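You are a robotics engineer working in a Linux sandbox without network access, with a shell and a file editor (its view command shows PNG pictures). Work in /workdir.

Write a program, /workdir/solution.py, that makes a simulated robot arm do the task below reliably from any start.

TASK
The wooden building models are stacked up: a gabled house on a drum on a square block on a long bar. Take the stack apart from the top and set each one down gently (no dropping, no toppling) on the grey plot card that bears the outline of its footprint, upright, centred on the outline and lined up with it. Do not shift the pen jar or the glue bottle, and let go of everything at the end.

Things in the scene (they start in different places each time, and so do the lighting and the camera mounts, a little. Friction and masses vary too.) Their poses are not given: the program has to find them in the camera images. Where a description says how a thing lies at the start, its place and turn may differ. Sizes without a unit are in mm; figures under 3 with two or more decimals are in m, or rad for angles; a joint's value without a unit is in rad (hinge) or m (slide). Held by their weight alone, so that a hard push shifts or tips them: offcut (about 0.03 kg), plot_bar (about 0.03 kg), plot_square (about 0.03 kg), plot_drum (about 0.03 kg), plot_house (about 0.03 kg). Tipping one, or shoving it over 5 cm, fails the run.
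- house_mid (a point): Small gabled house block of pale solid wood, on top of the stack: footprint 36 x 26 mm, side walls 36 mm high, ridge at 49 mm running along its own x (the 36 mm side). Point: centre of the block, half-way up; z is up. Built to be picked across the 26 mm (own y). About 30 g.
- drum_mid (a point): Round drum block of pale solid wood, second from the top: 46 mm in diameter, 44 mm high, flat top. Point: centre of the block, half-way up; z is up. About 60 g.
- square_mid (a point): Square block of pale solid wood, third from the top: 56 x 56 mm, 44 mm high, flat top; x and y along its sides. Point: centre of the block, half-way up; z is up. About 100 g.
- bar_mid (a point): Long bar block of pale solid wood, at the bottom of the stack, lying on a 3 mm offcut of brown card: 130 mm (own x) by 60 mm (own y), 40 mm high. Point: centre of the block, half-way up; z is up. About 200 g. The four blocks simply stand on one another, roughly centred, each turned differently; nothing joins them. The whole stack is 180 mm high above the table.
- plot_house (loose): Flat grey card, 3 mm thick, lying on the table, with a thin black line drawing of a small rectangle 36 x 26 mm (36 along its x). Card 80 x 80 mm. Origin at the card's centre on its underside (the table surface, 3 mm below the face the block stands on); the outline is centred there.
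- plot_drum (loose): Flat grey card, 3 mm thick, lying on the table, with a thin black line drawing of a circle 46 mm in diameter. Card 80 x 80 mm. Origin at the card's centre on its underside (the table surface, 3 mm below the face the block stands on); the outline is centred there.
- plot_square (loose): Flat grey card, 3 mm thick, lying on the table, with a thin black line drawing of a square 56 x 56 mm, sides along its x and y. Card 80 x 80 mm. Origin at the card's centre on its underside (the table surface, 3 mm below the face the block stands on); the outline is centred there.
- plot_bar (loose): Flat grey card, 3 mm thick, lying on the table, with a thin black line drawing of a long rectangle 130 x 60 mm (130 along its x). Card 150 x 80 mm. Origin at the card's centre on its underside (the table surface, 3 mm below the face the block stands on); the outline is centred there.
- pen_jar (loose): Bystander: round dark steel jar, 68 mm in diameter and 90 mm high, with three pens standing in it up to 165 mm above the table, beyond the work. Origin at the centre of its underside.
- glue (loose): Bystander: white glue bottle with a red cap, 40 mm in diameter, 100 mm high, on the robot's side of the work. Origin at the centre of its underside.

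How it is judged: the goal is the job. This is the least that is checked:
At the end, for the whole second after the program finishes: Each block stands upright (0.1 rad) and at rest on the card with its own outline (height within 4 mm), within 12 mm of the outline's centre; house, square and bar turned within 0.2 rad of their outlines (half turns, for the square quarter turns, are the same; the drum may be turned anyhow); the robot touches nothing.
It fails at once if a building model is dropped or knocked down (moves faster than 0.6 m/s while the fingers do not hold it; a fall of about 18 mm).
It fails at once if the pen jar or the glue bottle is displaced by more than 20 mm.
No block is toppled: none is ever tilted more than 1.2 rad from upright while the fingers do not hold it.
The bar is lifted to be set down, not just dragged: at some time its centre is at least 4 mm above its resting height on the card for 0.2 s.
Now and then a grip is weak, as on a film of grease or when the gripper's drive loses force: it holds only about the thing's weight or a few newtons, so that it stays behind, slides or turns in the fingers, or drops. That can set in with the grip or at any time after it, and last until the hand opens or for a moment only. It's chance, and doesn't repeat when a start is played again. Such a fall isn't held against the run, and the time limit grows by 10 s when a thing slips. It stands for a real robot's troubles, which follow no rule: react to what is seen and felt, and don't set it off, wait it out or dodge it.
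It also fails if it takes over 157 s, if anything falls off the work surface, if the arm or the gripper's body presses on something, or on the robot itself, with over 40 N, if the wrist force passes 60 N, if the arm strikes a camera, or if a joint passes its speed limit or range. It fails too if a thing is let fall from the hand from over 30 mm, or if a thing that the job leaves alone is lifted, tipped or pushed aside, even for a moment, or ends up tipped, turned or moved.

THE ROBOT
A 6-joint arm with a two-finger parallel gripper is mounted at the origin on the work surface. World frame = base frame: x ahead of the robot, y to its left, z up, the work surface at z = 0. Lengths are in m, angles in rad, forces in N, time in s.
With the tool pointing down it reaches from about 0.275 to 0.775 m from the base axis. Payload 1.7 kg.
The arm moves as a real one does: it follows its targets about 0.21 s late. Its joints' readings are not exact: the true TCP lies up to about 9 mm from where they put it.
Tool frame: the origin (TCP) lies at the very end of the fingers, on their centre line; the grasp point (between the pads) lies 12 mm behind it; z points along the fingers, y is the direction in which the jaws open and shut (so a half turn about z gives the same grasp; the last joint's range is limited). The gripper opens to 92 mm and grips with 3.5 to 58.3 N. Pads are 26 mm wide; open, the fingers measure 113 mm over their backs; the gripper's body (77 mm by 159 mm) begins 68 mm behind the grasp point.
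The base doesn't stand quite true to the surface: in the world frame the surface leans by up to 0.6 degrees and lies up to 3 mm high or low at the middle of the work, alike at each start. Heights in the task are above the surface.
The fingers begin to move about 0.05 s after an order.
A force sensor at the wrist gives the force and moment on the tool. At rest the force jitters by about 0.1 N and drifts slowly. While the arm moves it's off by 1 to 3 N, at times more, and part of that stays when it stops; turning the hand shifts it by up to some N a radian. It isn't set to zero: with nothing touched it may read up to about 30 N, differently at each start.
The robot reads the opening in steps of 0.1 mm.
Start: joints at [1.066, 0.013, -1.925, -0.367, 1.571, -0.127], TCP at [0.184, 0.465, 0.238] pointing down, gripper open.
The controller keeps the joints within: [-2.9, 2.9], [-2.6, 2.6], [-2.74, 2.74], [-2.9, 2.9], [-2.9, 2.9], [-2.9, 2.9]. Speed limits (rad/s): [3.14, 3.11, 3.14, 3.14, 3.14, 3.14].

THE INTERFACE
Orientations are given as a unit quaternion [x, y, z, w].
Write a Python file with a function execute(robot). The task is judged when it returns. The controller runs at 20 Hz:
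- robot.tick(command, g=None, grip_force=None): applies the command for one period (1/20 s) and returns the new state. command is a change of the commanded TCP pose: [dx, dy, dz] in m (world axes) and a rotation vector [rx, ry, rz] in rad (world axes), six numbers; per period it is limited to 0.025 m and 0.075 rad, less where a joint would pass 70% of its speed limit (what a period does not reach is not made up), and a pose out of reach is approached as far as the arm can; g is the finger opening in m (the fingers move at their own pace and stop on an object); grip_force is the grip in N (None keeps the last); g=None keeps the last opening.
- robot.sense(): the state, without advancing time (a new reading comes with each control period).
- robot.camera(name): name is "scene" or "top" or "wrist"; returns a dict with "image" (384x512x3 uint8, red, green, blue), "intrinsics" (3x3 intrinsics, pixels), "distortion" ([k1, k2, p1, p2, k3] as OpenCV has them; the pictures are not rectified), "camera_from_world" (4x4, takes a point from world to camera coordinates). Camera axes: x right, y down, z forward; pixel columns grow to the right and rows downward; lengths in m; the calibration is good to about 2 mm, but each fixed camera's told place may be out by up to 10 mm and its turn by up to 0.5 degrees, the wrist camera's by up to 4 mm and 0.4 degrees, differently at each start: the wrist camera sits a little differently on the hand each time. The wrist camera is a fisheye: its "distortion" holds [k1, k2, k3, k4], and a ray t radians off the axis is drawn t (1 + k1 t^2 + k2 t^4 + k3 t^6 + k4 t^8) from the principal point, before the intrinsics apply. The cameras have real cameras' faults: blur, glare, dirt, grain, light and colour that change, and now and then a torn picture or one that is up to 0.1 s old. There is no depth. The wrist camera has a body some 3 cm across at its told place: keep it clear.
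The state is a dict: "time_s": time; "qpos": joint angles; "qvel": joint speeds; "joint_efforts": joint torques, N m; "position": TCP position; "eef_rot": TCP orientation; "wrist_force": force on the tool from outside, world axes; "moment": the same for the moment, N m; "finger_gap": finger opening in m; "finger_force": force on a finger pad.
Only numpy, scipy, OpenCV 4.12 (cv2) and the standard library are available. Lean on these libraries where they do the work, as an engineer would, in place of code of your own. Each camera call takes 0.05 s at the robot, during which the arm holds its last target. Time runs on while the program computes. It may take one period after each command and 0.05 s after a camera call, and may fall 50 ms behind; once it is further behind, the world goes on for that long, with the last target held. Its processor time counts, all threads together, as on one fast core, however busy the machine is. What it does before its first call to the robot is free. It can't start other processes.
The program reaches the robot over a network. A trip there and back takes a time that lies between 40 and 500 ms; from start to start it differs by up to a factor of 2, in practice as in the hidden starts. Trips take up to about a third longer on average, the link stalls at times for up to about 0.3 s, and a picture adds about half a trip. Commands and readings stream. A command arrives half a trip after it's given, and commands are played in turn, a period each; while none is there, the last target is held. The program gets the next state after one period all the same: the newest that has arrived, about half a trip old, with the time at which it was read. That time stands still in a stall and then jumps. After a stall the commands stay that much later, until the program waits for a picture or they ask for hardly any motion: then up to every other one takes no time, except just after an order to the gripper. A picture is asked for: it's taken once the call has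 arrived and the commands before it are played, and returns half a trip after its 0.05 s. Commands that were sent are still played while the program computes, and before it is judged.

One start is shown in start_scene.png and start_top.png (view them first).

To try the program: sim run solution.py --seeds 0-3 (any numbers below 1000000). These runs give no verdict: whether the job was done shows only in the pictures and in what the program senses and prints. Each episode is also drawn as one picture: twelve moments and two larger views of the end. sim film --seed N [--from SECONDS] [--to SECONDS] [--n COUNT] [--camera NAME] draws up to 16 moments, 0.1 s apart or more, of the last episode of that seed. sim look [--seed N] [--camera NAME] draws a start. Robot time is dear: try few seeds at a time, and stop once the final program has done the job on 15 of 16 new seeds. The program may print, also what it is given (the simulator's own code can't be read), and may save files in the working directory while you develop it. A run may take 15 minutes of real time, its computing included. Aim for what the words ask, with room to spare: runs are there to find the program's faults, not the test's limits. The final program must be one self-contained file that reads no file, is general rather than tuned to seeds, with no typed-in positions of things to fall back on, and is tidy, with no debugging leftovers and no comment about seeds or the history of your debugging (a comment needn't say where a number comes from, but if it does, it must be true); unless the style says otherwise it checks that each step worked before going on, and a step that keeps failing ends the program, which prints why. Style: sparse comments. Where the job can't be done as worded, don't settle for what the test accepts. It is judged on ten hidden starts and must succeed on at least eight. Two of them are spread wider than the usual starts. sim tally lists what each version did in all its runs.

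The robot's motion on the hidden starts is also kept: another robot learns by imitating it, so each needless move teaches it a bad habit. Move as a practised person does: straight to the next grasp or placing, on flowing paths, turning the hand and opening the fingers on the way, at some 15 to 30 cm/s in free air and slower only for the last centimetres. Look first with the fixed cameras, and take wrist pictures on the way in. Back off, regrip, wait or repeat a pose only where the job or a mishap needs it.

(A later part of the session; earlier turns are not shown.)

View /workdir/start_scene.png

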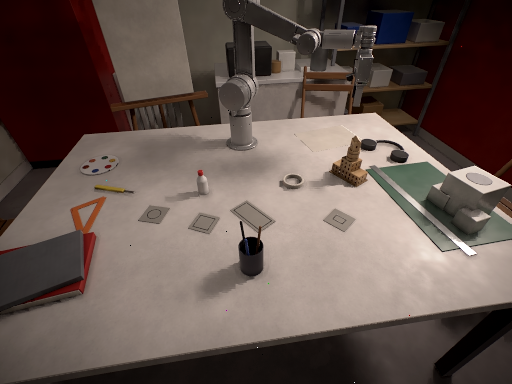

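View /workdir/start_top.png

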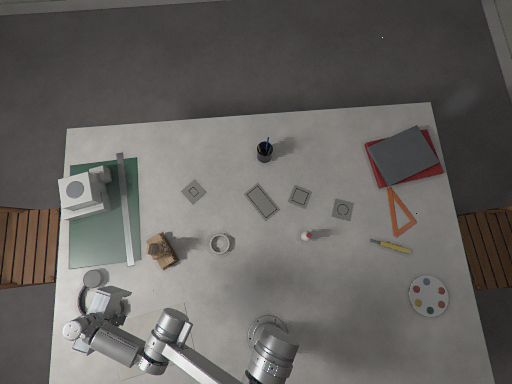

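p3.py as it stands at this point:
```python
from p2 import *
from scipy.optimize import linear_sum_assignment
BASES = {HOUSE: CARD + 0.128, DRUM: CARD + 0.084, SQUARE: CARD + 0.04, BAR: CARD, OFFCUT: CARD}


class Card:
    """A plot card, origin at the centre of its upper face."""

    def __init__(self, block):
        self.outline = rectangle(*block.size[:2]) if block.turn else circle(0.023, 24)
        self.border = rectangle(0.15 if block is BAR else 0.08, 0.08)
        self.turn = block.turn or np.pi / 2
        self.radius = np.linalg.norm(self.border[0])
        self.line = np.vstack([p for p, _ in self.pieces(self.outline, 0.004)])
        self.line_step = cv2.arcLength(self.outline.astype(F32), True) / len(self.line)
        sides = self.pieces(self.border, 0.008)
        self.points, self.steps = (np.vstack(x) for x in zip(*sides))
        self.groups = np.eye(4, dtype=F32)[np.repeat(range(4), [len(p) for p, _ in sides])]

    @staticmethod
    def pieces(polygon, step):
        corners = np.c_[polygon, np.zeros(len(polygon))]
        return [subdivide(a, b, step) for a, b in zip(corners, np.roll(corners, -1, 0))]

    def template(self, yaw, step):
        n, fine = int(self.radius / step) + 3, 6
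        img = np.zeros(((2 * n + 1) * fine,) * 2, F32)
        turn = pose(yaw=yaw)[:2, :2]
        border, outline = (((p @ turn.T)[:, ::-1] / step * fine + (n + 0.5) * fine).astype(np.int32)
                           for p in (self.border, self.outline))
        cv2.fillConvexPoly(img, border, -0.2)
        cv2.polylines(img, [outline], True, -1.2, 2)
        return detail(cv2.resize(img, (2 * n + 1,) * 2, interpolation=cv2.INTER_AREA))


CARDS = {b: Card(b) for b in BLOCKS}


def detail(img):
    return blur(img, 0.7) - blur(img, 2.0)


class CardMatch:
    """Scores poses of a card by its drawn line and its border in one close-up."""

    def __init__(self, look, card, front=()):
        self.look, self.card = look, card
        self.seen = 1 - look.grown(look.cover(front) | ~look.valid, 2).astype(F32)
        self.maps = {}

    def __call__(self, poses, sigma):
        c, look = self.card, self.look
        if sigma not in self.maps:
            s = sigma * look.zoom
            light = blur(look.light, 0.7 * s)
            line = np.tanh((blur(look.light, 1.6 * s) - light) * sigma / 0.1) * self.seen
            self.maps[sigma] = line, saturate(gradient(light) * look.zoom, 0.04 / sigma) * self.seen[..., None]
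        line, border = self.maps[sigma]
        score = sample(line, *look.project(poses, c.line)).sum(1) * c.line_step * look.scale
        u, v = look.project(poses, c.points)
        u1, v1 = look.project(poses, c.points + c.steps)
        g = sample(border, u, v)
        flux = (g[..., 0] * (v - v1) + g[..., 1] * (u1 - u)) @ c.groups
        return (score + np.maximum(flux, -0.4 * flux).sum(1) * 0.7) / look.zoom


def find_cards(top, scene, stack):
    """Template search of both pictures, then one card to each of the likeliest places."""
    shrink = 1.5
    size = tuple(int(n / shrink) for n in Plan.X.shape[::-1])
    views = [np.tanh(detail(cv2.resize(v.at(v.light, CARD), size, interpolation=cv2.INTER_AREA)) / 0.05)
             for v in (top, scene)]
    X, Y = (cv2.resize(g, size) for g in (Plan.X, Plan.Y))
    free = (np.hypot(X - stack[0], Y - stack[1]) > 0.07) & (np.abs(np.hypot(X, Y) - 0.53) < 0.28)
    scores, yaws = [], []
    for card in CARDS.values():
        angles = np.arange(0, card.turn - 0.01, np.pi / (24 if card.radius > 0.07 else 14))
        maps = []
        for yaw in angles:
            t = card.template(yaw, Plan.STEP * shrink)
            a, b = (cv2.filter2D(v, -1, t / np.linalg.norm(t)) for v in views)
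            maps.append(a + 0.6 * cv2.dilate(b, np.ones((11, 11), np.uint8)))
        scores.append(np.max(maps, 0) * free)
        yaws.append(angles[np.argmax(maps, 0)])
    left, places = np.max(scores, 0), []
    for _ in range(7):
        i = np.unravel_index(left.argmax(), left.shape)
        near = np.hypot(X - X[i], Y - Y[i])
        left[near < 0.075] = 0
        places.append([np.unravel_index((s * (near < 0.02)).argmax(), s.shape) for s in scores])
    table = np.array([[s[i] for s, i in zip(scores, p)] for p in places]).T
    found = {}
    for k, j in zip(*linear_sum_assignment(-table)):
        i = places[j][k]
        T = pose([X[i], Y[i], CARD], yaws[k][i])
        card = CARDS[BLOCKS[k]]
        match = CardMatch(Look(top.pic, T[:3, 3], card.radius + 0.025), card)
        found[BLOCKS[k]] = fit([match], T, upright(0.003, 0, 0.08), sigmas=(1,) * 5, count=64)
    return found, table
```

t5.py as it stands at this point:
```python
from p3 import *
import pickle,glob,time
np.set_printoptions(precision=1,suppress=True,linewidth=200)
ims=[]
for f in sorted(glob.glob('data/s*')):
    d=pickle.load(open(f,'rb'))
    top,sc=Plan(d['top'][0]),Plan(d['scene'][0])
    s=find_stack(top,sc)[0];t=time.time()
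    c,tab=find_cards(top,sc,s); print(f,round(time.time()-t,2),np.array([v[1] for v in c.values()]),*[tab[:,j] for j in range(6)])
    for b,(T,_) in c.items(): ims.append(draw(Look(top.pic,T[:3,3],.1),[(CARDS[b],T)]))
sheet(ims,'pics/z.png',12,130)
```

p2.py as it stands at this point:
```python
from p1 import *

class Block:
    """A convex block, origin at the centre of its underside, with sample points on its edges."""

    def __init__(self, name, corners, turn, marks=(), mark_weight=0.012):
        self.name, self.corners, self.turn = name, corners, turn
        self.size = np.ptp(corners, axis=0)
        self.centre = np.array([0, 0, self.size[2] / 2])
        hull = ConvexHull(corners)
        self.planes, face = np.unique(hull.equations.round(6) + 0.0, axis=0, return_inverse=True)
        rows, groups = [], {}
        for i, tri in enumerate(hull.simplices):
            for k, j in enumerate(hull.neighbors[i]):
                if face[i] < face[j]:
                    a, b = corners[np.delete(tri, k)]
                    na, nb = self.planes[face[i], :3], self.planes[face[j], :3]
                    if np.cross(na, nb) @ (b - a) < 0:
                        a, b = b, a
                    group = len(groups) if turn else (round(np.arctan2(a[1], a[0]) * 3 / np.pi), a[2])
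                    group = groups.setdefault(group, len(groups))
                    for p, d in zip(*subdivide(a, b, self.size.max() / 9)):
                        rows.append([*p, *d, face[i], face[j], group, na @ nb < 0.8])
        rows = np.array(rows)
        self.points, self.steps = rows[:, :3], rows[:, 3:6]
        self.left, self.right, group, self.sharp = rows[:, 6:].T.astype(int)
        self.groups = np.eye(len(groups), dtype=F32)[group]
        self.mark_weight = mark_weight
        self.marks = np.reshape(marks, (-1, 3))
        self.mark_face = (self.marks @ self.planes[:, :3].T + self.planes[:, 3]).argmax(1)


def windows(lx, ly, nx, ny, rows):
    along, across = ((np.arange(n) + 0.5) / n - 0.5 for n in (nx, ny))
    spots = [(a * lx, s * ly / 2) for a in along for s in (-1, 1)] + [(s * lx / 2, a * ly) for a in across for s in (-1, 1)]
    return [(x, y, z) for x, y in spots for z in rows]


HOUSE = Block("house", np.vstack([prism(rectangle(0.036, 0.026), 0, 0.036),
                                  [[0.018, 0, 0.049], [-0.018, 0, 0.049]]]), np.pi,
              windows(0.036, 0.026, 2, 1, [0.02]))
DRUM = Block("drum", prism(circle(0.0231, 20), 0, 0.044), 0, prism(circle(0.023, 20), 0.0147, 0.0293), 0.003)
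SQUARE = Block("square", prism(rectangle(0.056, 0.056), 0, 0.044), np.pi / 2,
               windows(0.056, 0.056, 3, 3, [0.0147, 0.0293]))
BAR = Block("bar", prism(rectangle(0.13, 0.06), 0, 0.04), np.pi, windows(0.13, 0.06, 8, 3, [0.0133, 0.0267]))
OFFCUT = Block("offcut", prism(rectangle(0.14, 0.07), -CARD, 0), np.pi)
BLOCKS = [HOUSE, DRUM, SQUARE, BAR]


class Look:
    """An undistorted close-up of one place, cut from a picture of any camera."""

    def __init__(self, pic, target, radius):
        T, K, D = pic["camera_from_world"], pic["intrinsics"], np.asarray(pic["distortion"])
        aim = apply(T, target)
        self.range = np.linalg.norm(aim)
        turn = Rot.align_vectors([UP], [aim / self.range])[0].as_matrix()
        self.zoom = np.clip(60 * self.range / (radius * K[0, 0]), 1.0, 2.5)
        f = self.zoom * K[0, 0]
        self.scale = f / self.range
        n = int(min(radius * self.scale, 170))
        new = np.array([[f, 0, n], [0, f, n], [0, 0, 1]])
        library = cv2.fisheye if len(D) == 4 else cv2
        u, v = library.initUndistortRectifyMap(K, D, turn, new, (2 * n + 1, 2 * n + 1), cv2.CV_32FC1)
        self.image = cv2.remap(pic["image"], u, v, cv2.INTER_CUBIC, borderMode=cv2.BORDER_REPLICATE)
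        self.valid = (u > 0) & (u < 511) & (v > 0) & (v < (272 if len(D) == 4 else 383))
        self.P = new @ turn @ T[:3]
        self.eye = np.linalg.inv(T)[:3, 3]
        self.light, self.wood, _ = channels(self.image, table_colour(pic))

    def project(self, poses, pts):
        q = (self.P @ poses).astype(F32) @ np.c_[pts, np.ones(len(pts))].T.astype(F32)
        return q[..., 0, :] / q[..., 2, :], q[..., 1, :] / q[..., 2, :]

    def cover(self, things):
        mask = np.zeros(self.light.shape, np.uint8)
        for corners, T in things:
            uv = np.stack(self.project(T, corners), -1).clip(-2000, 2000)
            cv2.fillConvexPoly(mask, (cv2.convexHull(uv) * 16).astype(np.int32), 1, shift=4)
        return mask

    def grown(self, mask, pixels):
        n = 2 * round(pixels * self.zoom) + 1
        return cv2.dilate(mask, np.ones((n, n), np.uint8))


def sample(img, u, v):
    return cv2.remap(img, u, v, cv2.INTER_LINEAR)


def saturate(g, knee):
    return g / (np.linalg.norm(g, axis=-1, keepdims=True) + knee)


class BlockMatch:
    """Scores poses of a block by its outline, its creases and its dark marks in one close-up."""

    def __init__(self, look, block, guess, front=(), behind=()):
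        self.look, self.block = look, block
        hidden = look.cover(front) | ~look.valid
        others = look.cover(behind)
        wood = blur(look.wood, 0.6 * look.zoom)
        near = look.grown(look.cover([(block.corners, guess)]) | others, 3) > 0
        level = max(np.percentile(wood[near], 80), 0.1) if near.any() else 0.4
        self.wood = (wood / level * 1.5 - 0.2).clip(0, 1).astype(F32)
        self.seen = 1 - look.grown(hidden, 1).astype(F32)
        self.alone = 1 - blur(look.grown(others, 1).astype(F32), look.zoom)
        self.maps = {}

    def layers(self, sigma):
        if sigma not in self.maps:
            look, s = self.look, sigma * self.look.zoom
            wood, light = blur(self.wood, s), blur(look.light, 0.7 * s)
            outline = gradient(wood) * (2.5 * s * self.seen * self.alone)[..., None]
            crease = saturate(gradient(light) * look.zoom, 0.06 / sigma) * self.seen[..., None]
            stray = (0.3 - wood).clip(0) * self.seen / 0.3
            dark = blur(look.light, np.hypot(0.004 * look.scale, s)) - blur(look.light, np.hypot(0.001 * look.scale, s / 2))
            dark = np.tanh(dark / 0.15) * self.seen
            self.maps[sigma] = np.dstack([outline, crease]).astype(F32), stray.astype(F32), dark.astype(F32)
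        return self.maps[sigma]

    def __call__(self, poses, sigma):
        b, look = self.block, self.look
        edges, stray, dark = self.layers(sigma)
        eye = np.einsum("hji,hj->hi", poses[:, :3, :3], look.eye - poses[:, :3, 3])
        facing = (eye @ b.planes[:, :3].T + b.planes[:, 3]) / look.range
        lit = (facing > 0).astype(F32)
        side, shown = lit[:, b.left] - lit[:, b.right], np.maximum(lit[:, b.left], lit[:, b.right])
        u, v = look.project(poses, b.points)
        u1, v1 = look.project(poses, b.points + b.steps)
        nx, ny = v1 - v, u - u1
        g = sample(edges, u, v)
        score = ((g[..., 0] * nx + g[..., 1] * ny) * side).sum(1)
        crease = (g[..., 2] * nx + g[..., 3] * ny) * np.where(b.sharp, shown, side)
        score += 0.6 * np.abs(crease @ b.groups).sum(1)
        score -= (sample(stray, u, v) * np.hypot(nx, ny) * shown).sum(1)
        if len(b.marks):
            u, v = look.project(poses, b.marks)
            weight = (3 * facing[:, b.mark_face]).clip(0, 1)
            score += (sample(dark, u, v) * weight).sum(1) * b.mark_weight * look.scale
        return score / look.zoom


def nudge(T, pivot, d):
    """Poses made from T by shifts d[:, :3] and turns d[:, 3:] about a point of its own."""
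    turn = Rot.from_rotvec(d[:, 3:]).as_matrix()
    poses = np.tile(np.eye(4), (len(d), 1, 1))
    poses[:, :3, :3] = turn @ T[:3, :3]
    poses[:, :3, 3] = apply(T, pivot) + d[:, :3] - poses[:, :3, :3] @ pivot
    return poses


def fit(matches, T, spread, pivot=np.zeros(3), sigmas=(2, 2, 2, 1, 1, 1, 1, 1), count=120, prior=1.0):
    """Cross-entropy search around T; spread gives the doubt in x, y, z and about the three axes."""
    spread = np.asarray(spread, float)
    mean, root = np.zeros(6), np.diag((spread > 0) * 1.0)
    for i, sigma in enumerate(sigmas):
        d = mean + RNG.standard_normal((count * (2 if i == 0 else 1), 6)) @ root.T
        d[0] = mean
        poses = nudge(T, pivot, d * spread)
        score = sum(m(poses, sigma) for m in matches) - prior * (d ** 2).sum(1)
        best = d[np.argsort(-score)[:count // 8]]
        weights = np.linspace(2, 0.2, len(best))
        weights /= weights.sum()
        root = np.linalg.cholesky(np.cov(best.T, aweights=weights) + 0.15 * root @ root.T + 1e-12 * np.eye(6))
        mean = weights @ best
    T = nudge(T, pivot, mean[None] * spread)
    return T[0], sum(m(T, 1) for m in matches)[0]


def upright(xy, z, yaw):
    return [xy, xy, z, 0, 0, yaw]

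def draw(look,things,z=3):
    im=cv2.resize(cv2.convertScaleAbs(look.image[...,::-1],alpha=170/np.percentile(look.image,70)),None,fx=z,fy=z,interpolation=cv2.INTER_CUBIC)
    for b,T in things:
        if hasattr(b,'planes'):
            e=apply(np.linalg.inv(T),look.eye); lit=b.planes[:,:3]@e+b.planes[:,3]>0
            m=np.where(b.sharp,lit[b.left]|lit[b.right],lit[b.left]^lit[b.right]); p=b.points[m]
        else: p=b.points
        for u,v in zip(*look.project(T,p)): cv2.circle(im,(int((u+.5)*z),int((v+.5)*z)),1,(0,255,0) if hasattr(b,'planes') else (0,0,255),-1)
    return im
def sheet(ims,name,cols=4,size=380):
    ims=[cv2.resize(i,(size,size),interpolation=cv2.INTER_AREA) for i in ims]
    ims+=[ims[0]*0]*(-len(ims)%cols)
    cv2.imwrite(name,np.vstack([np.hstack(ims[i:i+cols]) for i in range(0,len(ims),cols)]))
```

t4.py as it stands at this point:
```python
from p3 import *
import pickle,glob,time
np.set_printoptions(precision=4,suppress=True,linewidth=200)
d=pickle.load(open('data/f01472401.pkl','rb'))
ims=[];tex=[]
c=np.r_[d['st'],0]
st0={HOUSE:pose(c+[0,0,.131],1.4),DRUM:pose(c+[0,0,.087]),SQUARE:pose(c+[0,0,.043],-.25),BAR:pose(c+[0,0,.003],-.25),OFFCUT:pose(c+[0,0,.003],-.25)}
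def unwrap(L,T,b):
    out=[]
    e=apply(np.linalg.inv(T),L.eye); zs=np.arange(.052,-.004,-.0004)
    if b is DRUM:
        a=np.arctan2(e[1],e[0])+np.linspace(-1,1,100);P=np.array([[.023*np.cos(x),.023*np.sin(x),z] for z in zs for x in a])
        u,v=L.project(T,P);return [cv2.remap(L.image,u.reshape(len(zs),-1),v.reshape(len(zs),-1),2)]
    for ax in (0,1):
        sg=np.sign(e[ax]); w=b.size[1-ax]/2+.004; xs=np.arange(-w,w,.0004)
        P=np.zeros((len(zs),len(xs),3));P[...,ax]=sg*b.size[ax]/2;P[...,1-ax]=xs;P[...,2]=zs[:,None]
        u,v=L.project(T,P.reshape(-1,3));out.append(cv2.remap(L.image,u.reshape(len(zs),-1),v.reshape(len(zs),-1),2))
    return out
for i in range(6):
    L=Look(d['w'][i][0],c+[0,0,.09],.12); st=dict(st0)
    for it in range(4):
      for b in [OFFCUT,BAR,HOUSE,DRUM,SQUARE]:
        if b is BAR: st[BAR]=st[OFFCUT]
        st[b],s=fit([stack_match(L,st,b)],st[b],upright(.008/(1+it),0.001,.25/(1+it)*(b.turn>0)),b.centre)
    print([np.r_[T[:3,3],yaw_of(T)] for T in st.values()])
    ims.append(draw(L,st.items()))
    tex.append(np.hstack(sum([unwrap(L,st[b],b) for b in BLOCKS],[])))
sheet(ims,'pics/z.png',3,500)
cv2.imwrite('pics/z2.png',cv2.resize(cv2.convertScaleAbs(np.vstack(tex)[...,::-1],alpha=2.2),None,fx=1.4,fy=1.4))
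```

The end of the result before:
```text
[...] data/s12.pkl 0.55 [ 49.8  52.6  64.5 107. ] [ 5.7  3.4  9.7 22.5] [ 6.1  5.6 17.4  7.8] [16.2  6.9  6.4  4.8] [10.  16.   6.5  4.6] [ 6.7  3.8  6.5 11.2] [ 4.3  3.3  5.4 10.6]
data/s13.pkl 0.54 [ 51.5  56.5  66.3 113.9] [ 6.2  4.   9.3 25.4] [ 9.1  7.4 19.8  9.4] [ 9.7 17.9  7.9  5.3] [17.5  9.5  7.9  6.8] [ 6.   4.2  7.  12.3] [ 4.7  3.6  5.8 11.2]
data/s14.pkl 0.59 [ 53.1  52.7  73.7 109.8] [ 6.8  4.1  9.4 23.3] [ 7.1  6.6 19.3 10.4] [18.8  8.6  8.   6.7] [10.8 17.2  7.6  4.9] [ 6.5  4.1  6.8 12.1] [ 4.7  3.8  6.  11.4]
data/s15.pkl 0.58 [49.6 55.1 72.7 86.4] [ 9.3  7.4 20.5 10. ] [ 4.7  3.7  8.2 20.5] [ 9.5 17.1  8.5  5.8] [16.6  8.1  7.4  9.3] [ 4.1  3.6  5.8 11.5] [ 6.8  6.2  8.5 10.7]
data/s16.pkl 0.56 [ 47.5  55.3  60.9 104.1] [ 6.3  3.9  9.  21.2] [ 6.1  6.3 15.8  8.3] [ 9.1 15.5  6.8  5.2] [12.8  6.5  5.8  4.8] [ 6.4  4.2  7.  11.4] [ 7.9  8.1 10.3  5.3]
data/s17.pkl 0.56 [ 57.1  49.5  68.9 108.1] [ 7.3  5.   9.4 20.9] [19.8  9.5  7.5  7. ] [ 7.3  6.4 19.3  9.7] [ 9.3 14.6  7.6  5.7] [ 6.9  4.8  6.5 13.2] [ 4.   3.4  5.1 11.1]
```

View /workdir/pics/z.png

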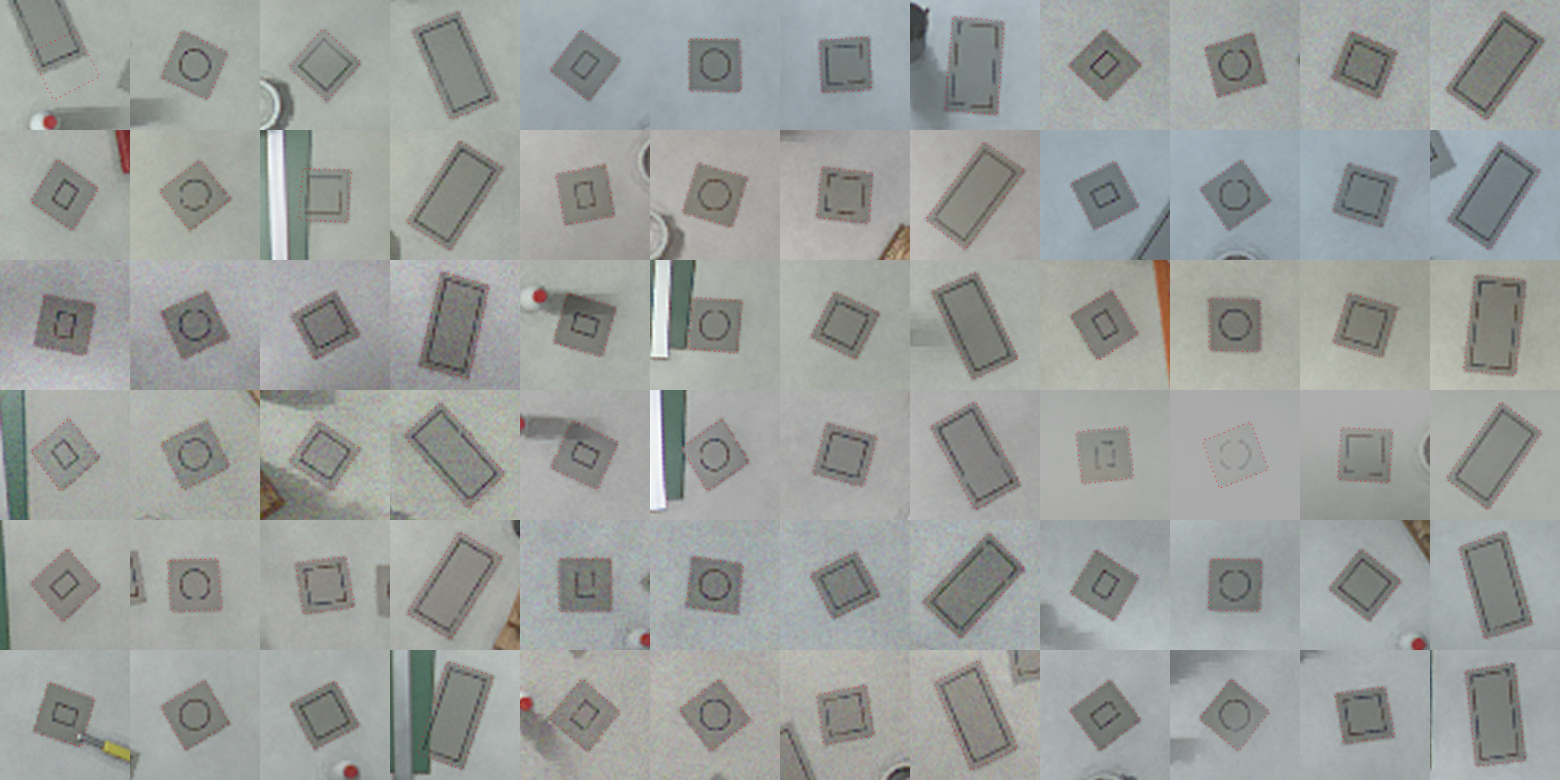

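```bash
cd /workdir; python3 - <<'E'
s=open('p3.py').read()
s=s.replace('''        self.groups = np.eye(4, dtype=F32)[np.repeat(range(4), [len(p) for p, _ in sides])]
''','''        self.groups = np.eye(4, dtype=F32)[np.repeat(range(4), [len(p) for p, _ in sides])]
        self.angles = np.arange(0, self.turn - 0.01, np.pi / (24 if block is BAR else 14))
        self.templates = [self.template(yaw, self.STEP) for yaw in self.angles]
''').replace('''upper face."""
''','''upper face."""
    STEP = 0.00375
''')
s=s.replace('''        return detail(cv2.resize(img, (2 * n + 1,) * 2, interpolation=cv2.INTER_AREA))


CARDS = {b: Card(b) for b in BLOCKS}


def detail(img):
    return blur(img, 0.7) - blur(img, 2.0)
''','''        img = detail(cv2.resize(img, (2 * n + 1,) * 2, interpolation=cv2.INTER_AREA))
        return img / np.linalg.norm(img)


def detail(img):
    return blur(img, 0.7) - blur(img, 2.0)


CARDS = {b: Card(b) for b in BLOCKS}
''')
a=s.index('def find_cards')
s=s[:a]+'''def find_cards(top, scene, stack):
    """Template search of both pictures; the cards claim their places in order of confidence."""
    size = tuple(int(n * Plan.STEP / Card.STEP) for n in Plan.X.shape[::-1])
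    X, Y = (cv2.resize(g, size) for g in (Plan.X, Plan.Y))
    views = []
    for v in (top, scene):
        img = detail(cv2.resize(v.at(v.light, CARD), size, interpolation=cv2.INTER_AREA))
        views.append(np.tanh(img / (np.sqrt(blur(img * img, 5)) + 0.008)))
    free = (np.hypot(X - stack[0], Y - stack[1]) > 0.07) & (np.abs(np.hypot(X, Y) - 0.53) < 0.28)
    maps = {}
    for block, card in CARDS.items():
        a, b = (np.array([cv2.filter2D(v, -1, t) for t in card.templates]) for v in views)
        b = np.array([cv2.dilate(m, np.ones((11, 11), np.uint8)) for m in b])
        maps[block] = (a + 0.8 * b) / np.sqrt(card.radius), a
    best = {block: both.max(0) for block, (both, _) in maps.items()}
    found = {}
    while best:
        block = max(best, key=lambda b: (best[b] * free).max())
        score = best.pop(block) * free
        i = np.unravel_index(score.argmax(), score.shape)
        card = CARDS[block]
        T = pose([X[i], Y[i], CARD], card.angles[maps[block][0][:, i[0], i[1]].argmax()])
        free &= np.hypot(X - X[i], Y - Y[i]) > 0.07
        match = CardMatch(Look(top.pic, T[:3, 3], card.radius + 0.025), card)
        found[block] = fit([match], T, upright(0.003, 0, 0.08), sigmas=(1,) * 5, count=64)+(score[i],score*1)
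    return found, free
'''
open('p3.py','w').write(s)
s=open('t5.py').read()
s=s.replace("np.array([v[1] for v in c.values()]),*[tab[:,j] for j in range(6)])","*[(b.name,int(c[b][1]),int(c[b][2]),int((c[b][3]*tab).max())) for b in BLOCKS])").replace("for b,(T,_) in","for b,(T,*_) in")
open('t5.py','w').write(s)
E
python3 t5.py
```

```text
data/s00.pkl 0.75 ('house', 35, 63, 33) ('drum', 56, 86, 34) ('square', 60, 60, 39) ('bar', 106, 97, 41)
data/s01.pkl 0.67 ('house', 50, 101, 31) ('drum', 56, 94, 34) ('square', 61, 84, 43) ('bar', 95, 96, 48)
data/s02.pkl 0.66 ('house', 59, 97, 33) ('drum', 56, 90, 31) ('square', 70, 98, 43) ('bar', 120, 95, 41)
data/s03.pkl 0.7 ('house', 49, 89, 34) ('drum', 50, 90, 35) ('square', 45, 64, 39) ('bar', 114, 101, 41)
data/s04.pkl 0.6 ('house', 49, 86, 34) ('drum', 57, 91, 34) ('square', 60, 90, 41) ('bar', 103, 98, 43)
data/s05.pkl 0.66 ('house', 56, 95, 31) ('drum', 56, 89, 35) ('square', 68, 94, 39) ('bar', 115, 93, 39)
data/s06.pkl 0.7 ('house', 56, 96, 34) ('drum', 59, 90, 34) ('square', 72, 96, 45) ('bar', 113, 97, 42)
data/s07.pkl 0.66 ('house', 56, 89, 34) ('drum', 48, 57, 35) ('square', 70, 84, 41) ('bar', 114, 102, 45)
data/s08.pkl 0.66 ('house', 49, 100, 38) ('drum', 55, 88, 34) ('square', 67, 88, 43) ('bar', 110, 85, 43)
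data/s09.pkl 0.64 ('house', 44, 68, 30) ('drum', 52, 91, 33) ('square', 64, 95, 42) ('bar', 108, 99, 46)
data/s10.pkl 0.71 ('house', 51, 91, 32) ('drum', 42, 67, 34) ('square', 70, 90, 43) ('bar', 106, 97, 43)
data/s11.pkl 0.69 ('house', 39, 85, 35) ('drum', 22, 78, 33) ('square', 51, 86, 42) ('bar', 105, 94, 38)
data/s12.pkl 0.74 ('house', 49, 93, 34) ('drum', 52, 90, 32) ('square', 64, 88, 42) ('bar', 106, 93, 42)
data/s13.pkl 0.76 ('house', 51, 91, 31) ('drum', 56, 92, 36) ('square', 66, 101, 42) ('bar', 113, 100, 46)
data/s14.pkl 0.97 ('house', 53, 100, 36) ('drum', 52, 93, 35) ('square', 73, 93, 38) ('bar', 109, 96, 43)
data/s15.pkl 1.03 ('house', 49, 85, 31) ('drum', 55, 89, 36) ('square', 72, 97, 38) ('bar', 86, 81, 43)
data/s16.pkl 1.01 ('house', 47, 77, 31) ('drum', 55, 85, 31) ('square', 60, 84, 41) ('bar', 104, 91, 48)
data/s17.pkl 0.92 ('house', 57, 100, 34) ('drum', 49, 88, 33) ('square', 68, 92, 42) ('bar', 108, 85, 46)
```

```bash
cd /workdir; python3 - <<'E'
s=open('p3.py').read()
s=s.replace("from scipy.optimize import linear_sum_assignment","from scipy import fft")
s=s.replace('''    STEP = 0.00375
''','''    STEP, GRID = 0.00375, (216, 360)
''')
s=s.replace("self.templates = [self.template(yaw, self.STEP) for yaw in self.angles]","self.spectra = np.array([self.template(yaw, self.STEP) for yaw in self.angles])")
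s=s.replace('''        return img / np.linalg.norm(img)
''','''        img = np.pad(img / np.linalg.norm(img), [(0, size - len(img)) for size in self.GRID])
        return fft.fft2(np.roll(img, (-n, -n), (0, 1))).conj()
''')
s=s.replace('''    maps = {}
    for block, card in CARDS.items():
        a, b = (np.array([cv2.filter2D(v, -1, t) for t in card.templates]) for v in views)
        b = np.array([cv2.dilate(m, np.ones((11, 11), np.uint8)) for m in b])
        maps[block] = (a + 0.8 * b) / np.sqrt(card.radius), a
    best = {block: both.max(0) for block, (both, _) in maps.items()}
''','''    spectrum = fft.fft2(views[0] + 1j * views[1], Card.GRID)
    slack = np.ones((11, 11), np.uint8)
    maps = {block: np.array([m.real + 0.8 * cv2.dilate(m.imag.copy(), slack)
                             for m in fft.ifft2(card.spectra * spectrum)[:, :size[1], :size[0]]])
            for block, card in CARDS.items()}
    best = {block: m.max(0) / np.sqrt(CARDS[block].radius) for block, m in maps.items()}
''').replace("maps[block][0][:,","maps[block][:,")
s+='''

def stack_match(look, stack, block):
    things = [(b.corners, T) for b, T in stack.items()]
    i = list(stack).index(block)
    behind = things[i + 1:]
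    return BlockMatch(look, block, stack[block], things[:i], behind)


def register(look, stack, spread, blocks=None, **search):
    """The shift of the whole stack that explains a close-up best."""
    parts = [(stack_match(look, stack, b), stack[b]) for b in blocks or stack]
    T, score = fit([lambda poses, sigma, m=m, T=T: m(poses @ T, sigma) for m, T in parts], np.eye(4), spread, **search)
    return T[:3, 3], score


def sweep(matches, block, T, steps):
    poses = nudge(T, block.centre, np.outer(np.arange(steps) / steps * block.turn, [0, 0, 0, 0, 0, 1]))
    return poses, sum(m(poses, 1) for m in matches)


def base_from_above(look, guess):
    """Centre and turn of the bar from the wood that a view from above shows."""
    wood = blur(look.wood, look.zoom)
    wood = (wood / np.percentile(wood, 93) * 2).clip(0, 1) - 0.5
    grid = np.mgrid[-0.066:0.067:0.006, -0.03:0.031:0.006, 0.02:0.021].reshape(3, -1).T
    def covered(poses, sigma):
        return sample(wood, *look.project(poses, grid)).sum(1)
    return fit([covered], pose(guess + CARD * UP), upright(0.012, 0, 1.2), sigmas=(1,) * 6, count=160)[0]


def survey_stack(top, scene, guess):
    above = Look(top.pic, guess + 0.06 * UP, 0.13)
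    T = base_from_above(above, guess)
    stack = {b: moved(T, (z - CARD) * UP) for b, z in BASES.items()}
    side = Look(scene.pic, T[:3, 3] + 0.08 * UP, 0.14)
    for look, doubt in ((above, 0.004), (side, 0.012)):
        look.shift(register(look, stack, upright(doubt, 0, 0), [HOUSE, DRUM, BAR, OFFCUT], sigmas=(2, 2, 1, 1, 1), count=64)[0])
    info=[]
    for block in (BAR, SQUARE, HOUSE, DRUM):
        matches = [stack_match(look, stack, block) for look in (above, side)]
        starts = range(1 if block in (BAR, DRUM) else round(block.turn / 0.52))
        tries = [fit(matches, stack[block] @ pose(yaw=0.52 * k), upright(0.003, 0, 0.2 * (block.turn > 0)),
                     sigmas=(1,) * 4, count=48) for k in starts]
        stack[block] = max(tries, key=lambda t: t[1])[0]
        if block is BAR: stack[OFFCUT]=stack[BAR]
        info.append([(round(float(wrap(yaw_of(t[0]),block.turn or 9)),2),int(t[1])) for t in sorted(tries,key=lambda t:-t[1])[:4]])
    return stack, above, side, info
'''
open('p3.py','w').write(s)
s=open('p2.py').read()
s=s.replace('''    def project(self''','''    def shift(self, d):
        """Correct the camera's place so that what appeared shifted by d no longer does."""
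        self.P = self.P @ pose(d)
        self.eye = self.eye - d

    def project(self''')
open('p2.py','w').write(s)
E
python3 t5.py | head -3; cat > t6.py <<'E'
from p3 import *
import pickle,glob,time
np.set_printoptions(precision=1,suppress=True,linewidth=200)
ims=[];res=[]
for f in sorted(glob.glob('data/s*')):
    d=pickle.load(open(f,'rb'))
    top,sc=Plan(d['top'][0]),Plan(d['scene'][0])
    s=find_stack(top,sc)[0];t=time.time()
    st,a,b,info=survey_stack(top,sc,s); print(f,round(time.time()-t,2),*info[:3],*[(st[k][:2,3]-st[BAR][:2,3])*1e3 for k in BLOCKS[:3]])
    ims+=[draw(a,st.items()),draw(b,st.items())]
sheet(ims[:20],'pics/z.png',5,320);sheet(ims[20:],'pics/z2.png',4,380)
E
python3 t6.py
```

View /workdir/pics/z2.png

```text
data/s00.pkl 0.33 ('house', 35, 63, 33) ('drum', 56, 86, 34) ('square', 60, 60, 39) ('bar', 106, 97, 41)
data/s01.pkl 0.22 ('house', 50, 101, 31) ('drum', 56, 94, 34) ('square', 61, 84, 43) ('bar', 95, 96, 48)
data/s02.pkl 0.21 ('house', 59, 97, 33) ('drum', 56, 90, 31) ('square', 70, 98, 43) ('bar', 120, 95, 41)
data/s00.pkl 0.39 [(-1.24, 143)] [(0.44, 70), (0.47, 70), (0.39, 67)] [(0.08, 61), (0.12, 61), (0.05, 61), (1.26, 39)] [ 2.3 -5.5] [-0.5 -2.4] [ 3.3 -2.8]
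data/s01.pkl 0.39 [(0.58, 111)] [(-0.69, 64), (-0.71, 63), (0.34, 34)] [(1.28, 60), (1.23, 60), (1.07, 56), (-1.03, 43)] [ 4.2 -3. ] [ 3.1 -3.2] [ 1.6 -2.4]
data/s02.pkl 0.39 [(-0.72, 125)] [(0.55, 47), (0.57, 47), (-0.05, 18)] [(-0.33, 57), (-0.19, 57), (-0.39, 57), (-1.17, 45)] [ 0.9 -0.4] [-2.1  0.7] [-2.   0.7]
data/s03.pkl 0.38 [(0.3, 129)] [(0.43, 75), (0.42, 75), (0.28, 57)] [(1.54, 88), (1.37, 85), (1.33, 80), (-1.57, 80)] [ 1.5 -1.8] [0.3 0.3] [1.  0.9]
data/s04.pkl 0.27 [(-0.51, 139)] [(-0.48, 81), (-0.48, 81), (-0.53, 79)] [(-0.86, 69), (-0.75, 69), (-0.59, 61), (1.3, 48)] [ 3.9 -1.6] [ 2.  -0.7] [ 1.7 -2.4]
data/s05.pkl 0.3 [(-0.38, 112)] [(-0.73, 57), (-0.65, 52), (-0.73, 51)] [(-1.21, 72), (-1.25, 70), (-1.13, 69), (-1.37, 69)] [-0.9  3.2] [0.7 3.1] [1.9 6. ]
data/s06.pkl 0.25 [(-0.09, 86)] [(-0.09, 49), (-0.1, 48), (0.04, 46)] [(-0.23, 60), (-0.27, 60), (-0.33, 58), (-0.24, 56)] [-1.7  0. ] [ 0.9 -0.3] [-0.3  0.7]
data/s07.pkl 0.3 [(-0.28, 75)] [(-0.31, 69), (-0.31, 69), (-0.2, 69)] [(1.26, 82), (1.39, 81), (1.3, 75), (0.15, 57)] [-0.9  1.8] [-2.6  2.1] [-1.7  4.6]
data/s08.pkl 0.24 [(0.47, 129)] [(0.52, 61), (0.53, 60), (0.5, 60)] [(1.17, 61), (1.07, 60), (0.95, 56), (-0.07, 51)] [-0.4 -3.1] [-1.8 -2.1] [-2.   0.3]
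data/s09.pkl 0.39 [(0.6, 86)] [(0.38, 55), (0.36, 53), (-0.72, 48)] [(-1.42, 73), (-1.34, 72), (0.43, 51), (0.35, 51)] [-10.1  -0.1] [-0.9  1.2] [2.5 0.8]
data/s10.pkl 0.4 [(-0.36, 127)] [(-0.27, 87), (-0.26, 87), (-0.33, 72)] [(-0.82, 74), (-0.75, 74), (-0.91, 71), (-0.45, 58)] [-2.8 -1. ] [-2.6 -0.1] [-0.6  1.2]
data/s11.pkl 0.4 [(-0.71, 133)] [(-0.73, 66), (-0.72, 65), (-0.77, 60)] [(0.12, 61), (0.07, 61), (0.15, 60), (0.81, 37)] [5.  1.6] [3.2 0.2] [4.8 1.2]
data/s12.pkl 0.39 [(-0.53, 59)] [(-0.49, 63), (-0.51, 63), (-0.44, 58)] [(0.09, 69), (0.09, 69), (-0.01, 64), (-0.24, 43)] [1.3 0.8] [-0.8  0.1] [0.1 1.6]
data/s13.pkl 0.4 [(-0.26, 84)] [(-0.51, 55), (-0.49, 53), (-0.4, 46)] [(-0.91, 57), (-0.93, 57), (-0.82, 56), (1.23, 46)] [-0.8  0.7] [-0.7  1.5] [1.3 1. ]
data/s14.pkl 0.39 [(0.54, 103)] [(0.21, 63), (0.23, 63), (-0.26, 29)] [(-0.29, 61), (-0.25, 60), (-0.33, 59), (0.26, 35)] [ 6.1 -0.3] [-0.  -0.6] [-1.1  0.4]
data/s15.pkl 0.39 [(-0.54, 104)] [(-0.37, 71), (-0.36, 70), (-0.44, 56)] [(-1.38, 84), (-1.31, 84), (-1.47, 82), (0.67, 59)] [-2.8 -0.3] [-2.3  0.7] [-0.7  0.4]
data/s16.pkl 0.43 [(0.23, 92)] [(0.37, 66), (0.4, 65), (0.36, 63)] [(1.25, 66), (1.36, 65), (1.18, 65), (-0.8, 46)] [1.7 1.7] [0.9 2.9] [-1.2  1.3]
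data/s17.pkl 0.45 [(-0.6, 91)] [(-0.4, 54), (-0.38, 54), (0.41, 40)] [(-1.14, 59), (-1.09, 59), (-1.18, 59), (1.07, 42)] [-0.1 -0.4] [-1.2 -1.7] [-1.5 -1.3]
```

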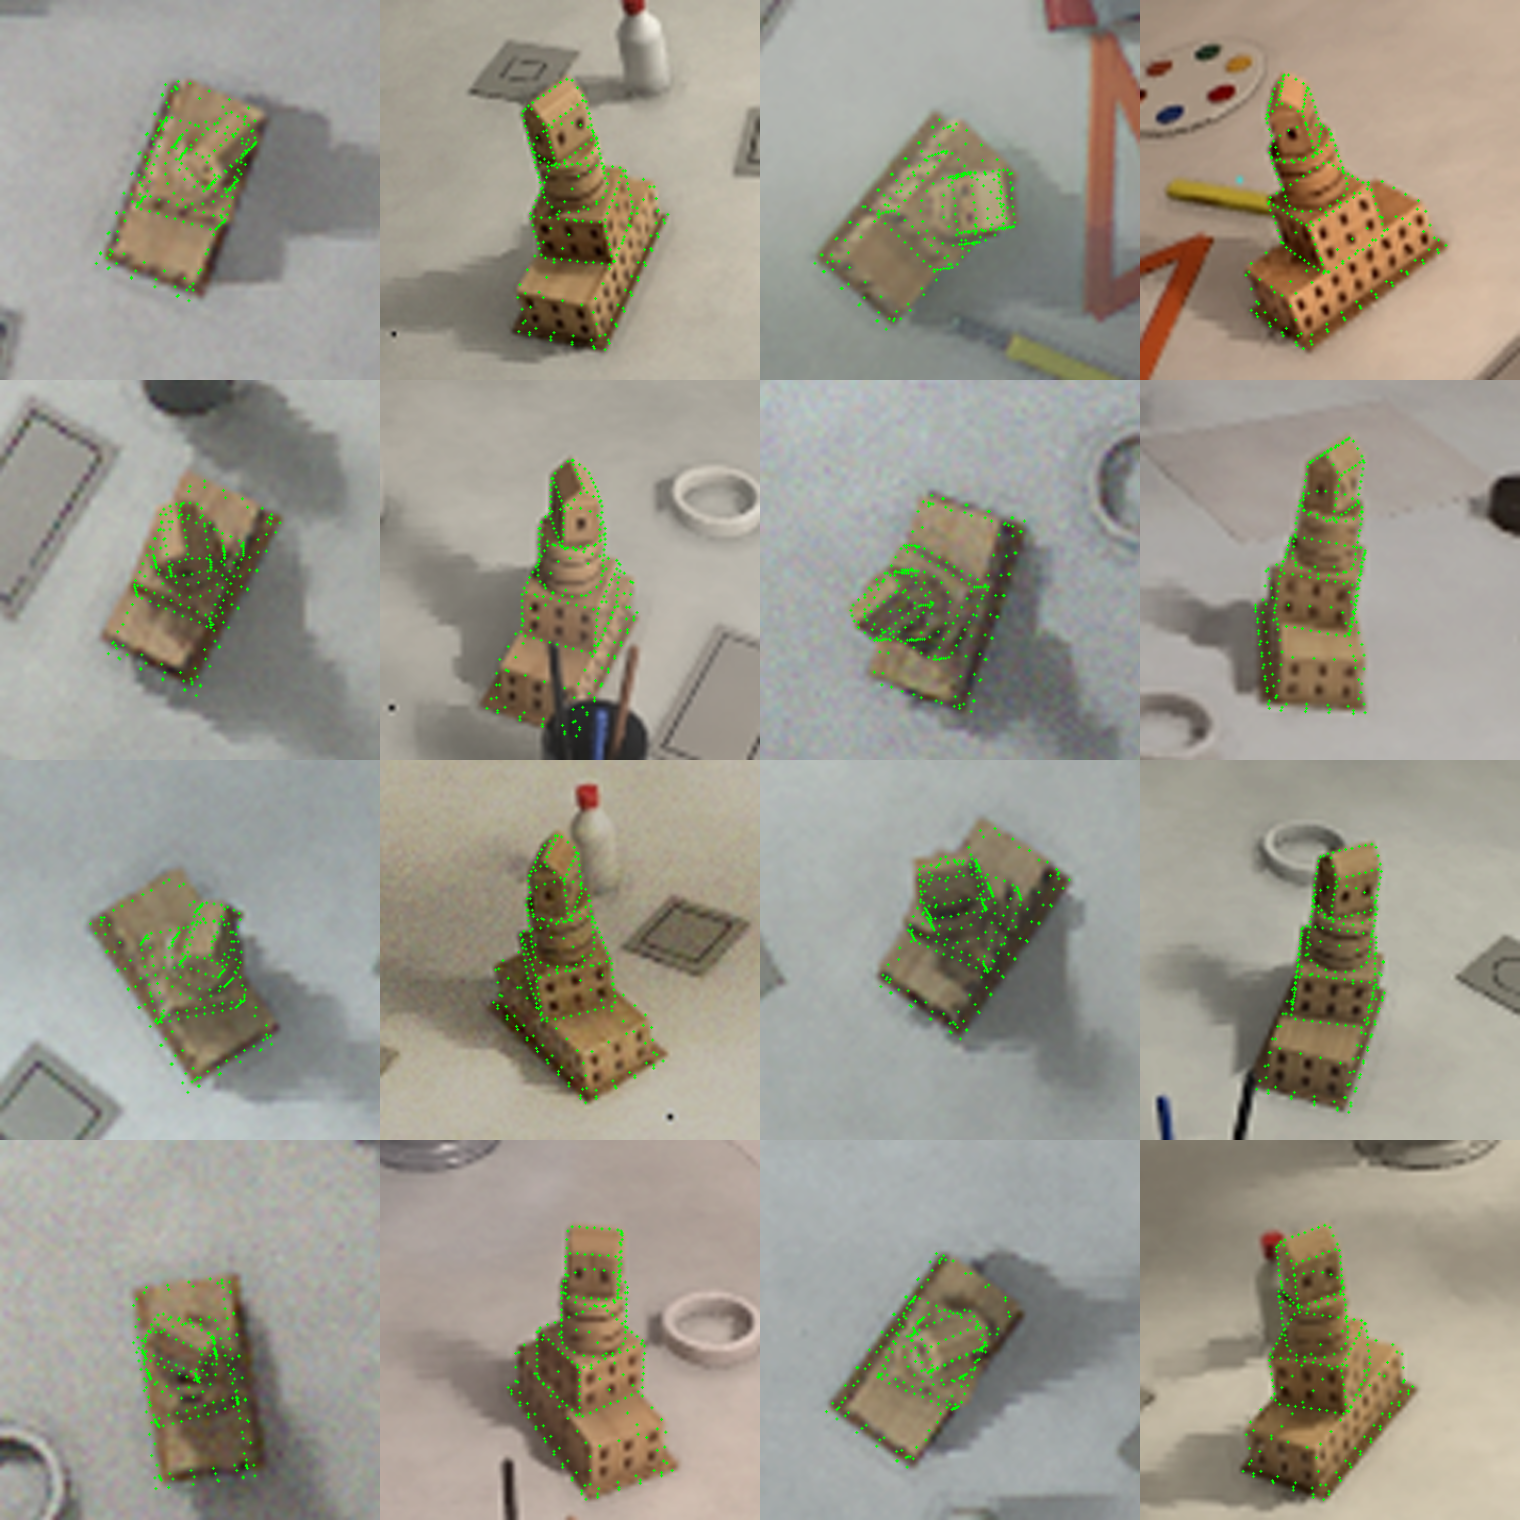

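```bash
cd /workdir; cat > t7.py <<'E'
from p3 import *
import p2,pickle,glob,time
np.set_printoptions(precision=1,suppress=True,linewidth=200)
views=[]
for f in sorted(glob.glob('data/s*'))+['data/f01472401.pkl','data/e02484872.pkl']:
    d=pickle.load(open(f,'rb'))
    top,sc=Plan(d['top'][0]),Plan(d['scene'][0])
    st,a,b,info=survey_stack(top,sc,find_stack(top,sc)[0])
    Ls=[b]
    if 'w' in d:
        Ls=[]
        for w,_ in d['w'][('e0' in f):]:
            L=Look(w,st[BAR][:3,3]+.09*UP,.12); sh=register(L,st,upright(.008,.003,0))[0]; print(sh*1e3); L.shift(sh);Ls.append(L)
    for L in Ls:
        s=dict(st)
        for k in BLOCKS: s[k]=fit([stack_match(L,s,k)],s[k],upright(.0015,0.001,.04*(k.turn>0)),k.centre,sigmas=(1,)*6)[0]
        views.append((L,s,'w' in d))
out=[]
for wr in (False,True):
  row=[]
  for b in BLOCKS:
    zs=np.arange(.052,-.004,-.00025)
    for ax in ((0,1) if b.turn else (0,)):
        acc=0;W=0
        for L,s,w in views:
            if w!=wr: continue
            T=s[b]; e=apply(np.linalg.inv(T),L.eye)
            if b is DRUM:
                a=np.arctan2(e[1],e[0])+np.linspace(-.6,.6,60);P=np.array([[.023*np.cos(x),.023*np.sin(x),z] for z in zs for x in a]); wt=np.hypot(*e[:2])/L.range
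            else:
                sg=np.sign(e[ax]); w_=b.size[1-ax]/2+.004; xs=np.arange(-w_,w_,.00025)
                P=np.zeros((len(zs),len(xs),3));P[...,ax]=sg*b.size[ax]/2;P[...,1-ax]=xs;P[...,2]=zs[:,None]; wt=max(0,(abs(e[ax])-b.size[ax]/2)/L.range)
            u,v=L.project(T,P.reshape(-1,3)); acc=acc+wt**4*cv2.remap(L.light,u.reshape(len(zs),-1),v.reshape(len(zs),-1),2);W+=wt**4
        im=acc/W; row.append(cv2.normalize(im,None,0,255,cv2.NORM_MINMAX))
        from scipy.signal import find_peaks
        pz=-im[:,24:-24].mean(1) if b is not DRUM else -im.mean(1); px=-im[80:170].mean(0)
        print(wr,b.name,ax,zs[find_peaks(pz,prominence=.02)[0]]*1e3,(find_peaks(px,prominence=.03)[0]-im.shape[1]/2)*.25)
  out.append(np.hstack(row))
cv2.imwrite('pics/z.png',np.vstack(out))
for lx,ly in [(.134,.07),(.138,.07),(.142,.07),(.146,.07),(.15,.07),(.14,.064),(.14,.068),(.14,.072),(.14,.076),(.14,.08)]:
    O=Block("o", prism(rectangle(lx,ly), -CARD, 0), np.pi)
    print(lx,ly,[sum(BlockMatch(L,O,s[BAR],[(b.corners,s[b]) for b in BLOCKS])(s[BAR][None],1)[0] for L,s,w in views if w==wr) for wr in (0,1)])
d=pickle.load(open('data/f01472401.pkl','rb'))
top,sc=Plan(d['top'][0]),Plan(d['scene'][0]); c=find_cards(top,sc,find_stack(top,sc)[0])[0]
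for w,s in d['m']+d['w'][-1:]:
  o=[]
  for b in (BAR,SQUARE):
    T=c[b][0]; T2,sco=fit([CardMatch(Look(w,T[:3,3],.12),CARDS[b])],T,upright(.012,.003,.02),sigmas=(3,3,2,2,1,1,1,1,1,1),count=200,prior=.3)
    o+=[(T2[:3,3]-T[:3,3])*1e3,int(sco)]
  print(s['time_s'],s['position']*1e3,(s['qvel'][0]*500).round(),*o)
E
python3 t7.py
```

View /workdir/pics/z.png

```text
[-3.7  7.8 -1.2]
[-7.2  7.2  1.1]
[-6.6  2.9 -8.3]
[-6.   4.6 -6.1]
[-6.6  4.6 -6.6]
[-8.1  6.1 -8.8]
[-5.6 14.1 -0.2]
[-5.3 13.5 -0.5]
[-6.  9. -2.]
[-6.8  9.6 -5. ]
[-5.5 14.8 -1.1]
[-7.2 10.1 -7.4]
[-7.3 14.  -4.8]
[-6.9  9.8 -9.6]
False house 0 [20.2  4.2] [0.2]
False house 1 [19.   2.5] [-8.8  8.8]
False drum 0 [32.2 13.2  3.5] []
False square 0 [32.  12.7] [-19.   -0.2  18.2]
False square 1 [31.5 14. ] [-18.2   0.2  19. ]
False bar 0 [30. 12. -0.] [-19.5   0.2  20.2]
False bar 1 [29.  11.5 -2. ] [-56.2 -40.  -24.2  -7.8   8.5  24.5  40.5  57.2]
True house 0 [41. 20. -1.] [-15.5  -0.2]
True house 1 [19.2  2.2] [-8.5  8.2]
True drum 0 [47.  32.  13.2] []
True square 0 [33.7 14.5] [-18.   -0.2  18.2]
True square 1 [30.5 11.2] [-19.8  -0.2   9.2  18.8]
True bar 0 [] [-19.   -0.5  19.8]
True bar 1 [30.] [-56.2 -40.8 -24.5  -8.    8.2  24.8  40.8  56.8  64. ]
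0.134 0.07 [np.float64(311.0284808093233), np.float64(714.0633816719055)]
0.138 0.07 [np.float64(412.32758238080555), np.float64(862.4423770904541)]
0.142 0.07 [np.float64(504.7819845451272), np.float64(783.1783180236816)]
0.146 0.07 [np.float64(504.263045788845), np.float64(500.3310546875)]
0.15 0.07 [np.float64(370.0452386006548), np.float64(223.9783058166504)]
0.14 0.064 [np.float64(196.09825738250805), np.float64(176.73098194599152)]
0.14 0.068 [np.float64(362.7673283323993), np.float64(768.3579940795898)]
0.14 0.072 [np.float64(532.3564644852213), np.float64(720.5862998962402)]
0.14 0.076 [np.float64(589.3643113173414), np.float64(158.78042602539062)]
0.14 0.08 [np.float64(473.51846505835215), np.float64(-465.1710662841797)]
13.975 [450.8 -99.9 240.5] 6.0 [-7.8  5.4 -5.1] 247 [-8.6 -3.2  4.9] 67
14.2583 [451.8 -93.5 240.4] 64.0 [-7.6  5.5 -5.4] 246 [-8.6 -2.9  4.6] 66
14.525 [458.9 -76.6 241. ] 127.0 [-7.4  5.1 -6.4] 239 [-8.  -3.2  5. ] 63
14.7833 [469.6 -49.7 240.1] 170.0 [-7.5  5.3 -5.1] 227 [-8.1 -2.8  4.2] 66
15.05 [484.  -14.8 240.5] 190.0 [-7.5  5.3 -4.2] 214 [-7.7 -3.1  4.4] 70
15.375 [504.   33.7 240.8] 150.0 [-6.9  5.5 -3. ] 192 [-7.5 -1.7  3.1] 76
15.65 [516.9  65.4 241.5] 156.0 [-6.9  5.4 -2.1] 191 [-7.2 -1.4  2.7] 91
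15.925 [531.  101.3 240.9] 129.0 [-6.5  5.  -2.1] 178 [-6.7 -1.2  2.1] 104
16.1917 [541.3 127.9 240.6] 85.0 [-6.2  3.9 -4.2] 165 [-6.6  0.1  0.1] 110
16.4583 [547.8 144.5 240.4] 36.0 [-5.9  6.3  0.4] 170 [-6.3 -0.9  1.5] 123
16.625 [549.6 148.7 240.5] 7.0 [-5.8  6.6  0.8] 171 [-6.1 -1.2  2. ] 125
16.8917 [548.  147.1 239.2] -36.0 [-5.9  6.6  0.8] 174 [-6.2 -1.   1.7] 128
17.15 [541.2 129.  239.8] -102.0 [-6.2  5.7 -0.3] 170 [-6.3 -0.9  1.6] 121
17.425 [530.5  99.9 240.4] -139.0 [-6.4  4.5 -2.2] 174 [-6.6 -1.   1.7] 110
17.7167 [514.8  60.2 240.5] -162.0 [-6.9  4.6 -2.5] 185 [-7.  -1.6  2.6] 100
18.0 [499.3  21.4 240.5] -175.0 [-7.1  4.9 -2.7] 196 [-7.5 -2.1  3.3] 83
18.2667 [485.  -14.7 240.7] -182.0 [-7.6  4.4 -4.5] 207 [-7.7 -2.3  3.4] 73
18.5417 [471.2 -50.3 241.2] -164.0 [-7.6  4.6 -4.9] 218 [-8.  -2.5  3.5] 68
18.8167 [459.2 -78.8 240.8] -117.0 [-7.6  4.6 -6.3] 227 [-8.2 -2.5  3.6] 62
19.1 [452.3 -95.  240.6] -45.0 [-7.4  5.  -6.6] 243 [-8.6 -3.1  4.7] 65
19.3833 [450.4 -99.3 240.5] -4.0 [-7.4  5.2 -6.3] 250 [-8.6 -3.6  5.4] 67
19.6583 [450.2 -99.7 240.5] -1.0 [-7.3  5.1 -6.9] 251 [-8.5 -3.3  5.1] 68
19.775 [450.2 -99.7 240.5] -1.0 [-7.4  5.1 -6.7] 251 [-8.5 -3.5  5.4] 68
[ WARN:0@18.116] global loadsave.cpp:1063 imwrite_ Unsupported depth image for selected encoder is fallbacked to CV_8U.
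```

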